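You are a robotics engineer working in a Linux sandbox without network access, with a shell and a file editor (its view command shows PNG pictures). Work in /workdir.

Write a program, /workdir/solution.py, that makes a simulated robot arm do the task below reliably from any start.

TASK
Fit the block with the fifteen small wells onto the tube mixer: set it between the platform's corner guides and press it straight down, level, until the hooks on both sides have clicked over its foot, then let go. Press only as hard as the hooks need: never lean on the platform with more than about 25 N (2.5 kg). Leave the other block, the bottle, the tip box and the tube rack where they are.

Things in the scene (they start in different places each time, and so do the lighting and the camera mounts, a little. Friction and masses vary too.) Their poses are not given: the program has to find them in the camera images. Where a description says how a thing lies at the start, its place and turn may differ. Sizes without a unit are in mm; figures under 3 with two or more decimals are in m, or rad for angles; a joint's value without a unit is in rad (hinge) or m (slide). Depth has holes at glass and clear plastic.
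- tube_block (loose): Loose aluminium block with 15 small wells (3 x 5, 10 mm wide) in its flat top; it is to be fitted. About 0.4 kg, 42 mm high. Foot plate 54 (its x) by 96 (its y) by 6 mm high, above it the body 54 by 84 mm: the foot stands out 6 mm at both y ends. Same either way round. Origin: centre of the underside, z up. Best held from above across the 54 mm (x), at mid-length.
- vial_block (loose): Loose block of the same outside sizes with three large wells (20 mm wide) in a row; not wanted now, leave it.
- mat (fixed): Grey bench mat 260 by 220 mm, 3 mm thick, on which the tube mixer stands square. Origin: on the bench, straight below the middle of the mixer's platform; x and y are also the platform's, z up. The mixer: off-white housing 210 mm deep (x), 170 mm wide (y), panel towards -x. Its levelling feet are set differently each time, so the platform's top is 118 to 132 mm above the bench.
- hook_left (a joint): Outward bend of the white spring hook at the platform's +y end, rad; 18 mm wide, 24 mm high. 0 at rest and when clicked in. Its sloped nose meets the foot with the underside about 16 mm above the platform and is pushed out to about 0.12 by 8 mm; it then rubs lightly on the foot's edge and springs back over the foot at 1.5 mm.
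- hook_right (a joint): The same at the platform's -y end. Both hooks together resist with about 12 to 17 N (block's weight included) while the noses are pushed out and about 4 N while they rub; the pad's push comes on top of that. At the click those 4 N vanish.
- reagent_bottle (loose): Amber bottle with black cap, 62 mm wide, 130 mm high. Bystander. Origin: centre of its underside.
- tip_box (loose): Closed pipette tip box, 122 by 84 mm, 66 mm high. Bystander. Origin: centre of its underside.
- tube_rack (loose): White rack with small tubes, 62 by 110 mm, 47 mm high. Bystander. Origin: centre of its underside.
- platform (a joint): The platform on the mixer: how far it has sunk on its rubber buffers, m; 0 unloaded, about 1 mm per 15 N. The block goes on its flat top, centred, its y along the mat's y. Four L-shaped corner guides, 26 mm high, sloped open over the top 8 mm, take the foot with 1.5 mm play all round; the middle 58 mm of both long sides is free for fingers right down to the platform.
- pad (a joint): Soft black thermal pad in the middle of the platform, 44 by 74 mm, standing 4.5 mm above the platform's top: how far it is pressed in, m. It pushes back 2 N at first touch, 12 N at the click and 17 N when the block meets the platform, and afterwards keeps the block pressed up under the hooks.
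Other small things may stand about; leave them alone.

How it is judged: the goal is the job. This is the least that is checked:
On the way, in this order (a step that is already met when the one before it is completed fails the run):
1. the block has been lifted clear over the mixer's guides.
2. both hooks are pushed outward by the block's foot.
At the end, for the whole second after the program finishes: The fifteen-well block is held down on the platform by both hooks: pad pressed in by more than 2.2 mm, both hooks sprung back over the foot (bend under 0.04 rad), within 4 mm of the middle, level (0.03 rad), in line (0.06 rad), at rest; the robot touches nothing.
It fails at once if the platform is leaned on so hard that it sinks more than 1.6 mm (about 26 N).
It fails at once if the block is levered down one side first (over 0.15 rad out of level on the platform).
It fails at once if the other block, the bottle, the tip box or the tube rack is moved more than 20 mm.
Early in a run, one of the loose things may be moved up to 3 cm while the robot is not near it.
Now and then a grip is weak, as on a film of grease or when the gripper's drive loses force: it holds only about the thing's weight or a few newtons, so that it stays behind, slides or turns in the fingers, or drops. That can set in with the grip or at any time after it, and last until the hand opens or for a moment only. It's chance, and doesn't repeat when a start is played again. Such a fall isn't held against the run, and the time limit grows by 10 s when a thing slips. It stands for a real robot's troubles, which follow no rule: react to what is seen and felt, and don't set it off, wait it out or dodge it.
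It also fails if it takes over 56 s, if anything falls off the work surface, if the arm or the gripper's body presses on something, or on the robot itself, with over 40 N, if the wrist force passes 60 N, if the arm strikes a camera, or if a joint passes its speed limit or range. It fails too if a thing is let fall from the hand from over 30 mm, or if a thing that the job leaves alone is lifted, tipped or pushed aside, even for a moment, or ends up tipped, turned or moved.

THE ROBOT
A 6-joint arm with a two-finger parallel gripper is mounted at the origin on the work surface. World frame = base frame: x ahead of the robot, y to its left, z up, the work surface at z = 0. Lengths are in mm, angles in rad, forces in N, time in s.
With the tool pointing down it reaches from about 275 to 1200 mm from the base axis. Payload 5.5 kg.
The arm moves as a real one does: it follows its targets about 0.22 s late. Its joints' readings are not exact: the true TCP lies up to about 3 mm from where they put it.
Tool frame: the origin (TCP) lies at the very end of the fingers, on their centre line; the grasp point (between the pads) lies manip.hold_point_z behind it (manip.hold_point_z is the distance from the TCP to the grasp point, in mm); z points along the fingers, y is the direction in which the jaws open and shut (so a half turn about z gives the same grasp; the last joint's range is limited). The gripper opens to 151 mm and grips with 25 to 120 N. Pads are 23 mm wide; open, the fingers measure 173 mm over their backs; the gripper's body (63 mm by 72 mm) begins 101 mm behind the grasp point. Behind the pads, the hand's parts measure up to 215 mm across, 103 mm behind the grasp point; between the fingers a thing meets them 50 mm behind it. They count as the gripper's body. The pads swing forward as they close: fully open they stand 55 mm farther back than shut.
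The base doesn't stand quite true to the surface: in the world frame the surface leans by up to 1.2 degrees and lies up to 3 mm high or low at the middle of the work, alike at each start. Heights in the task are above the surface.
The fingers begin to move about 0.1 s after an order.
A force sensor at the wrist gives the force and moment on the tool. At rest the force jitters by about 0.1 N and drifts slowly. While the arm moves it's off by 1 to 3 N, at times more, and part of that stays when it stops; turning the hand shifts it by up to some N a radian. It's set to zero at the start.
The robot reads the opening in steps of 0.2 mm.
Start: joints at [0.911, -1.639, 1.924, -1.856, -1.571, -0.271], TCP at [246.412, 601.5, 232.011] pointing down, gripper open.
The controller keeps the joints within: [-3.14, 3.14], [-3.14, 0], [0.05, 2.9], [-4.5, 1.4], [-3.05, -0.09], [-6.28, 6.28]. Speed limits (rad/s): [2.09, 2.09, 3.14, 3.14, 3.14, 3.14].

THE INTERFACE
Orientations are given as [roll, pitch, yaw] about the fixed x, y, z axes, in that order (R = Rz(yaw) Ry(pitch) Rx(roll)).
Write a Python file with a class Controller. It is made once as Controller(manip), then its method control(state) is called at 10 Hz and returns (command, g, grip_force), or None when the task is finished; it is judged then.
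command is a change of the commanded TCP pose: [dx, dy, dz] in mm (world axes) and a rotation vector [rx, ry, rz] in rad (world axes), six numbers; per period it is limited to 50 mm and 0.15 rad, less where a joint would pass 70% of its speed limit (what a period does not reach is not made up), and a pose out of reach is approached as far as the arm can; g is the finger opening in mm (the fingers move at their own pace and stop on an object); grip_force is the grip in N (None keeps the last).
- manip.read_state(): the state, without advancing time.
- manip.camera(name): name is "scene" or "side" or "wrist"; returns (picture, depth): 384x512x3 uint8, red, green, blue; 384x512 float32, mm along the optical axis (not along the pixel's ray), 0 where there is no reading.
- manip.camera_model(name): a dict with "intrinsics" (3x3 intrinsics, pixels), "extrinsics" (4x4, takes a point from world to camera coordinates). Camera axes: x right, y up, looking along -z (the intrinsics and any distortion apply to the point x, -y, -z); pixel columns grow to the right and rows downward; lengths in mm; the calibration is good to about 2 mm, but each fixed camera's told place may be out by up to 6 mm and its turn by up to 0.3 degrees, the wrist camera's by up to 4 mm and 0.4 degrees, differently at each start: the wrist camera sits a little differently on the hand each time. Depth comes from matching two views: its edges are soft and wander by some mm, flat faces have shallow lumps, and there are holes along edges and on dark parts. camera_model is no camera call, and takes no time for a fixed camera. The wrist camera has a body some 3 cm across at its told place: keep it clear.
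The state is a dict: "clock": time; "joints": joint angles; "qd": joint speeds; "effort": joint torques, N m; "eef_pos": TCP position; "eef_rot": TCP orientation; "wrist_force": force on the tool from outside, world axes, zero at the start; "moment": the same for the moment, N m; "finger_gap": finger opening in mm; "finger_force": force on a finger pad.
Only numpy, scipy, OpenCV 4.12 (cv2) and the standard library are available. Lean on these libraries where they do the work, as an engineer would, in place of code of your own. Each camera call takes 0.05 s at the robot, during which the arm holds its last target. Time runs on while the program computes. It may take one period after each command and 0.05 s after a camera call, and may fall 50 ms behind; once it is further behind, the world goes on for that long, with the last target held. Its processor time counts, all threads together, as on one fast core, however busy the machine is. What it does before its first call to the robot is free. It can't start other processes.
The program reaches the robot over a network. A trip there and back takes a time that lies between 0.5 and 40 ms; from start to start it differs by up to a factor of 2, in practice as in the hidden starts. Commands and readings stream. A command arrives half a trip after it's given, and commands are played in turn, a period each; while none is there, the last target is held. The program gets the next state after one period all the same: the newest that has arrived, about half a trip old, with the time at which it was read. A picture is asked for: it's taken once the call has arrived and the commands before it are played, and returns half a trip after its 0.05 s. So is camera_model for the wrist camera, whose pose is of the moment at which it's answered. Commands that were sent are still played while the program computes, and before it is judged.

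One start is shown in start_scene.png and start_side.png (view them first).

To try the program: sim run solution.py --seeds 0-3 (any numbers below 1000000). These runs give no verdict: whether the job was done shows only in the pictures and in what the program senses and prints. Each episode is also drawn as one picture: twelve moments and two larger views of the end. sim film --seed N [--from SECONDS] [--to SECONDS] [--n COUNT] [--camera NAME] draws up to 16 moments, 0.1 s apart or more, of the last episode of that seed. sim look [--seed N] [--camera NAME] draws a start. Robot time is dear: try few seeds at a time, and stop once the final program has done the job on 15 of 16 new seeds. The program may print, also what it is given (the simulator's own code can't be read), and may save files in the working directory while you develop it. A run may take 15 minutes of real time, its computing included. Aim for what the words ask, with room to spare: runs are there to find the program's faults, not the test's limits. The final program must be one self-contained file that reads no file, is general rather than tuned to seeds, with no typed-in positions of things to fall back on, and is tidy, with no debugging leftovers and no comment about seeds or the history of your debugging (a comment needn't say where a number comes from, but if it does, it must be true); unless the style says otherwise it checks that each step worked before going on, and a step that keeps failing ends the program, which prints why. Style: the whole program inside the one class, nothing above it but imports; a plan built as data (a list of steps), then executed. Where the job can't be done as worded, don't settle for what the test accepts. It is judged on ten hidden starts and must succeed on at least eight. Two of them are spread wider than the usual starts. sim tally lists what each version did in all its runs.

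View /workdir/start_scene.png

View /workdir/start_side.png

```bash
cd /workdir; ls -la; sim --help; sim run --help; sim look --help; sim film --help; nproc; python3 -c "import matplotlib; print(1)"
```

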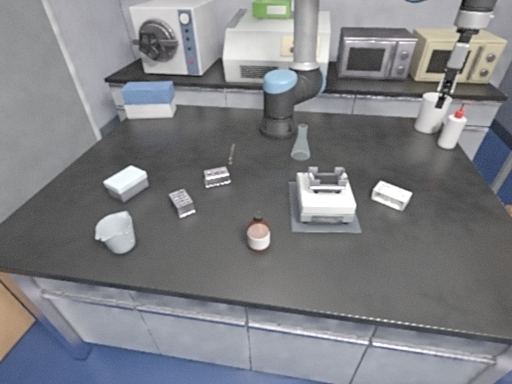

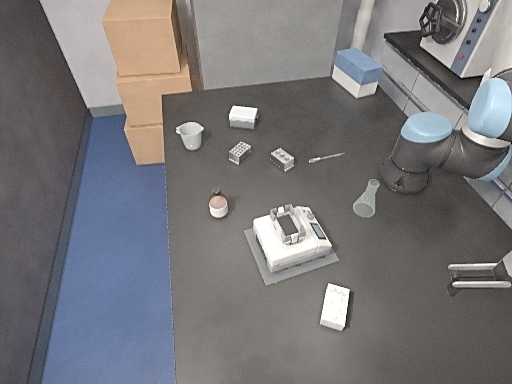

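```text
total 560
drwxr-xr-x  3 agent agent   4096 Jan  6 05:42 .
drwxr-xr-x 23 root  root    4096 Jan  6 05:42 ..
drwxr-xr-x  2 agent agent   4096 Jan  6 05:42 pics
-rw-r--r--  1 agent agent 278006 Jan  1  1970 start_scene.png
-rw-r--r--  1 agent agent 278846 Jan  1  1970 start_side.png
usage: sim [-h] {run,look,film,tally} ...

positional arguments:
  {run,look,film,tally}

options:
  -h, --help            show this help message and exit
usage: sim run [-h] [--seeds SEEDS] [--film] program

positional arguments:
  program

options:
  -h, --help     show this help message and exit
  --seeds SEEDS
  --film
usage: sim look [-h] [--seed SEED] [--camera CAMERA]

options:
  -h, --help       show this help message and exit
  --seed SEED
  --camera CAMERA
usage: sim film [-h] [--seed SEED] [--from START] [--to STOP] [--n N]
                [--camera CAMERA]

options:
  -h, --help       show this help message and exit
  --seed SEED
  --from START
  --to STOP
  --n N
  --camera CAMERA
4
Traceback (most recent call last):
  File "<string>", line 1, in <module>
    import matplotlib; print(1)
    ^^^^^^^^^^^^^^^^^
ModuleNotFoundError: No module named 'matplotlib'
```

```bash
cd /workdir; mkdir -p dev data; cat > dev/cap.py <<'E'
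import numpy as np, pickle, time, os
class Controller:
    def __init__(s, manip):
        s.m=manip
        print([a for a in dir(manip) if not a.startswith('_')], manip.hold_point_z)
    def control(s, st):
        d={'st':st}
        for n in ['scene','side','wrist']:
            d[n]=s.m.camera(n)+(s.m.camera_model(n),)
        print(st); 
        for n in ['scene','side','wrist']: print(n,d[n][2])
        k=len(os.listdir('/workdir/data'))
        pickle.dump(d,open('/workdir/data/start_%d.pkl'%(time.time()*1000),'wb'))
        return None
E
sim run dev/cap.py --seeds 0; ls data pics; sim look --seed 1; sim tally
```

```text
seed 0: ran (1.52 s)
  peaks (forces smoothed over 0.04 s; joint_speed as a share of its limit): {'wrist_N': 0.03, 'joint_speed': 0.0}
  printed:
    ['Unreachable', 'camera', 'camera_model', 'hold_point_z', 'read_state'] 18.0
    {'clock': 0.0, 'joints': array([ 0.91099271, -1.63870382,  1.92421368, -1.85629744, -1.57080103,
           -0.27101879]), 'qd': array([ 3.95887375e-04, -2.77513081e-04, -1.00899463e-03, -3.67367958e-04,
           -6.83340523e-04,  4.41396850e-05]), 'effort': array([ 1.31767209e-01, -4.08665061e+01, -4.70563083e+01, -4.51049824e+00,
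           -3.17781384e-02,  3.00857236e-03]), 'eef_pos': array([246.41126534, 601.49071622, 232.00381812]), 'eef_rot': array([3.14159047e+00, 9.69161352e-06, 1.18201150e+00]), 'wrist_force': array([0., 0., 0.]), 'moment': array([-6.73817462e-05, -9.48082696e-04,  5.73505083e-04]), 'finger_force': 0.0, 'finger_gap': 150.72}
    scene {'intrinsics': array([[294.67580241,   0.        , 261.00879945],
           [  0.        , 294.67580241, 187.56959257],
           [  0.        ,   0.        ,   1.        ]]), 'extrinsics': array([[-1.71693274e-01,  9.84974125e-01,  1.86384779e-02,
             7.40067810e+01],
           [-6.22249139e-01, -1.23094644e-01,  7.73080667e-01,
             3.01639583e+02],
           [ 7.63758750e-01,  1.21134974e-01,  6.34033823e-01,
            -1.49768926e+03],
           [ 0.00000000e+00,  0.00000000e+00,  0.00000000e+00,
             1.00000000e+00]])}
    side {'intrinsics': array([[322.22358894,   0.        , 258.49062999],
           [  0.        , 322.22358894, 191.78373688],
           [  0.        ,   0.        ,   1.        ]]), 'extrinsics': array([[-9.78911479e-01,  2.03629860e-01,  1.63461176e-02,
             5.92851317e+02],
           [-1.36610650e-01, -7.12017519e-01,  6.88744207e-01,
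             2.47217790e+01],
           [ 1.51887608e-01,  6.71986557e-01,  7.24820131e-01,
            -1.31274320e+03],
           [ 0.00000000e+00,  0.00000000e+00,  0.00000000e+00,
             1.00000000e+00]])}
    wrist {'intrinsics': array([[306.09887014,   0.        , 262.54019028],
           [  0.        , 306.09887014, 191.00859152],
           [  0.        ,   0.        ,   1.        ]]), 'extrinsics': array([[ 9.25623893e-01, -3.78444262e-01,  5.90657472e-04,
             1.32801578e+01],
           [ 3.59377421e-01,  8.78497655e-01, -3.14785227e-01,
            -5.53674128e+02],
           [ 1.18609772e-01,  2.91584996e-01,  9.49162743e-01,
            -6.63965572e+02],
           [ 0.00000000e+00,  0.00000000e+00,  0.00000000e+00,
             1.00000000e+00]])}
1 run
data:
start_1799214172544.pkl

pics:
picture: /workdir/pics/look_1.png
version 1, dev/cap.py: 1 runs, on seeds 0; peak wrist force 0 N, highest fall 0 mm, largest shift of a thing to be left alone 0 mm
The program as it stands hasn't run.
```

```bash
cd /workdir; sim run dev/cap.py --seeds 1-7 | grep -v '^  ' ; ls data pics; cat > dev/v.py <<'E'
import pickle,glob,numpy as np,cv2
from scipy.spatial.transform import Rotation as R
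fs=sorted(glob.glob('data/start_*.pkl'))
ims=[]
for f in fs:
    d=pickle.load(open(f,'rb'))
    ims.append(np.hstack([d['scene'][0],d['side'][0]]))
    st=d['st'];T=np.eye(4);T[:3,:3]=R.from_euler('xyz',st['eef_rot']).as_matrix();T[:3,3]=st['eef_pos']
    print(np.round(np.linalg.inv(T)@np.linalg.inv(d['wrist'][2]['extrinsics']),3)[:3].tolist(), st['eef_pos'],d['wrist'][2].keys(), d['wrist'][2]['intrinsics'][:2].round(1).tolist())
    print(np.linalg.inv(d['scene'][2]['extrinsics'])[:3,3],np.linalg.inv(d['side'][2]['extrinsics'])[:3,3])
cv2.imwrite('pics/a.png',np.vstack([np.hstack(ims[i:i+2]) for i in range(0,8,2)])[...,::-1])
E
python3 dev/v.py
```

View /workdir/pics/a.png

```text
seed 1: ran (1.52 s)
seed 2: ran (1.52 s)
seed 3: ran (1.5 s)
seed 4: ran (1.49 s)
seed 5: ran (1.51 s)
seed 6: ran (1.52 s)
seed 7: ran (1.5 s)
7 run
data:
start_1799214172544.pkl
start_1799214191334.pkl
start_1799214192253.pkl
start_1799214192256.pkl
start_1799214192282.pkl
start_1799214196716.pkl
start_1799214197592.pkl
start_1799214197651.pkl

pics:
look_1.png
[[0.001, 0.949, 0.315, 84.515], [1.0, -0.0, -0.001, -14.059], [-0.001, 0.315, -0.949, -223.912]] [246.41126534 601.49071622 232.00381812] dict_keys(['intrinsics', 'extrinsics']) [[306.1, 0.0, 262.5], [0.0, 306.1, 191.0]]
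[1344.27471354  145.658002    715.01454203] [783.11564218 779.02588982 924.7848962 ]
[[0.001, 0.949, 0.315, 84.507], [1.0, -0.0, -0.001, -14.054], [-0.001, 0.315, -0.949, -223.906]] [246.41179794 601.50192588 232.00797947] dict_keys(['intrinsics', 'extrinsics']) [[306.1, 0.0, 262.5], [0.0, 306.1, 191.0]]
[1347.13574562  124.70926802  676.38909391] [782.65686793 793.17960756 939.37447668]
[[0.001, 0.949, 0.315, 84.509], [1.0, -0.0, -0.001, -14.051], [-0.001, 0.315, -0.949, -223.912]] [246.40551557 601.49711591 232.00398166] dict_keys(['intrinsics', 'extrinsics']) [[306.1, 0.0, 262.5], [0.0, 306.1, 191.0]]
[1360.40139374  161.61657642  701.91913349] [798.26479415 765.86264511 953.61580602]
[[0.001, 0.949, 0.315, 84.512], [1.0, -0.0, -0.001, -14.041], [-0.001, 0.315, -0.949, -223.913]] [246.40388413 601.49753359 232.00309963] dict_keys(['intrinsics', 'extrinsics']) [[306.1, 0.0, 262.5], [0.0, 306.1, 191.0]]
[1363.6079291   151.98615137  700.89312658] [778.89206949 796.84782228 961.17044253]
[[0.001, 0.949, 0.315, 84.507], [1.0, -0.0, -0.001, -14.049], [-0.001, 0.315, -0.949, -223.904]] [246.40545506 601.50476231 232.01002268] dict_keys(['intrinsics', 'extrinsics']) [[306.1, 0.0, 262.5], [0.0, 306.1, 191.0]]
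[1362.82968682  136.53115393  701.98006092] [762.6606362  802.87031266 925.73259797]
[[0.001, 0.949, 0.315, 84.51], [1.0, -0.0, -0.001, -14.045], [-0.001, 0.315, -0.949, -223.9]] [246.40932476 601.50503107 232.01372809] dict_keys(['intrinsics', 'extrinsics']) [[306.1, 0.0, 262.5], [0.0, 306.1, 191.0]]
[1350.63130177  133.62460168  700.75298424] [765.67249356 789.80326629 944.74934656]
[[0.001, 0.949, 0.315, 84.51], [1.0, -0.0, -0.001, -14.062], [-0.001, 0.315, -0.949, -223.901]] [246.42014742 601.4948893  232.01368859] dict_keys(['intrinsics', 'extrinsics']) [[306.1, 0.0, 262.5], [0.0, 306.1, 191.0]]
[1345.95036089  139.94993065  707.48910282] [783.244358   779.42774891 938.05246747]
[[0.001, 0.949, 0.315, 84.502], [1.0, -0.0, -0.001, -14.056], [-0.001, 0.315, -0.949, -223.903]] [246.41785924 601.50452242 232.00960136] dict_keys(['intrinsics', 'extrinsics']) [[306.1, 0.0, 262.5], [0.0, 306.1, 191.0]]
[1338.59243405  128.94959992  675.76411138] [764.63896422 774.52017529 945.13522816]
```

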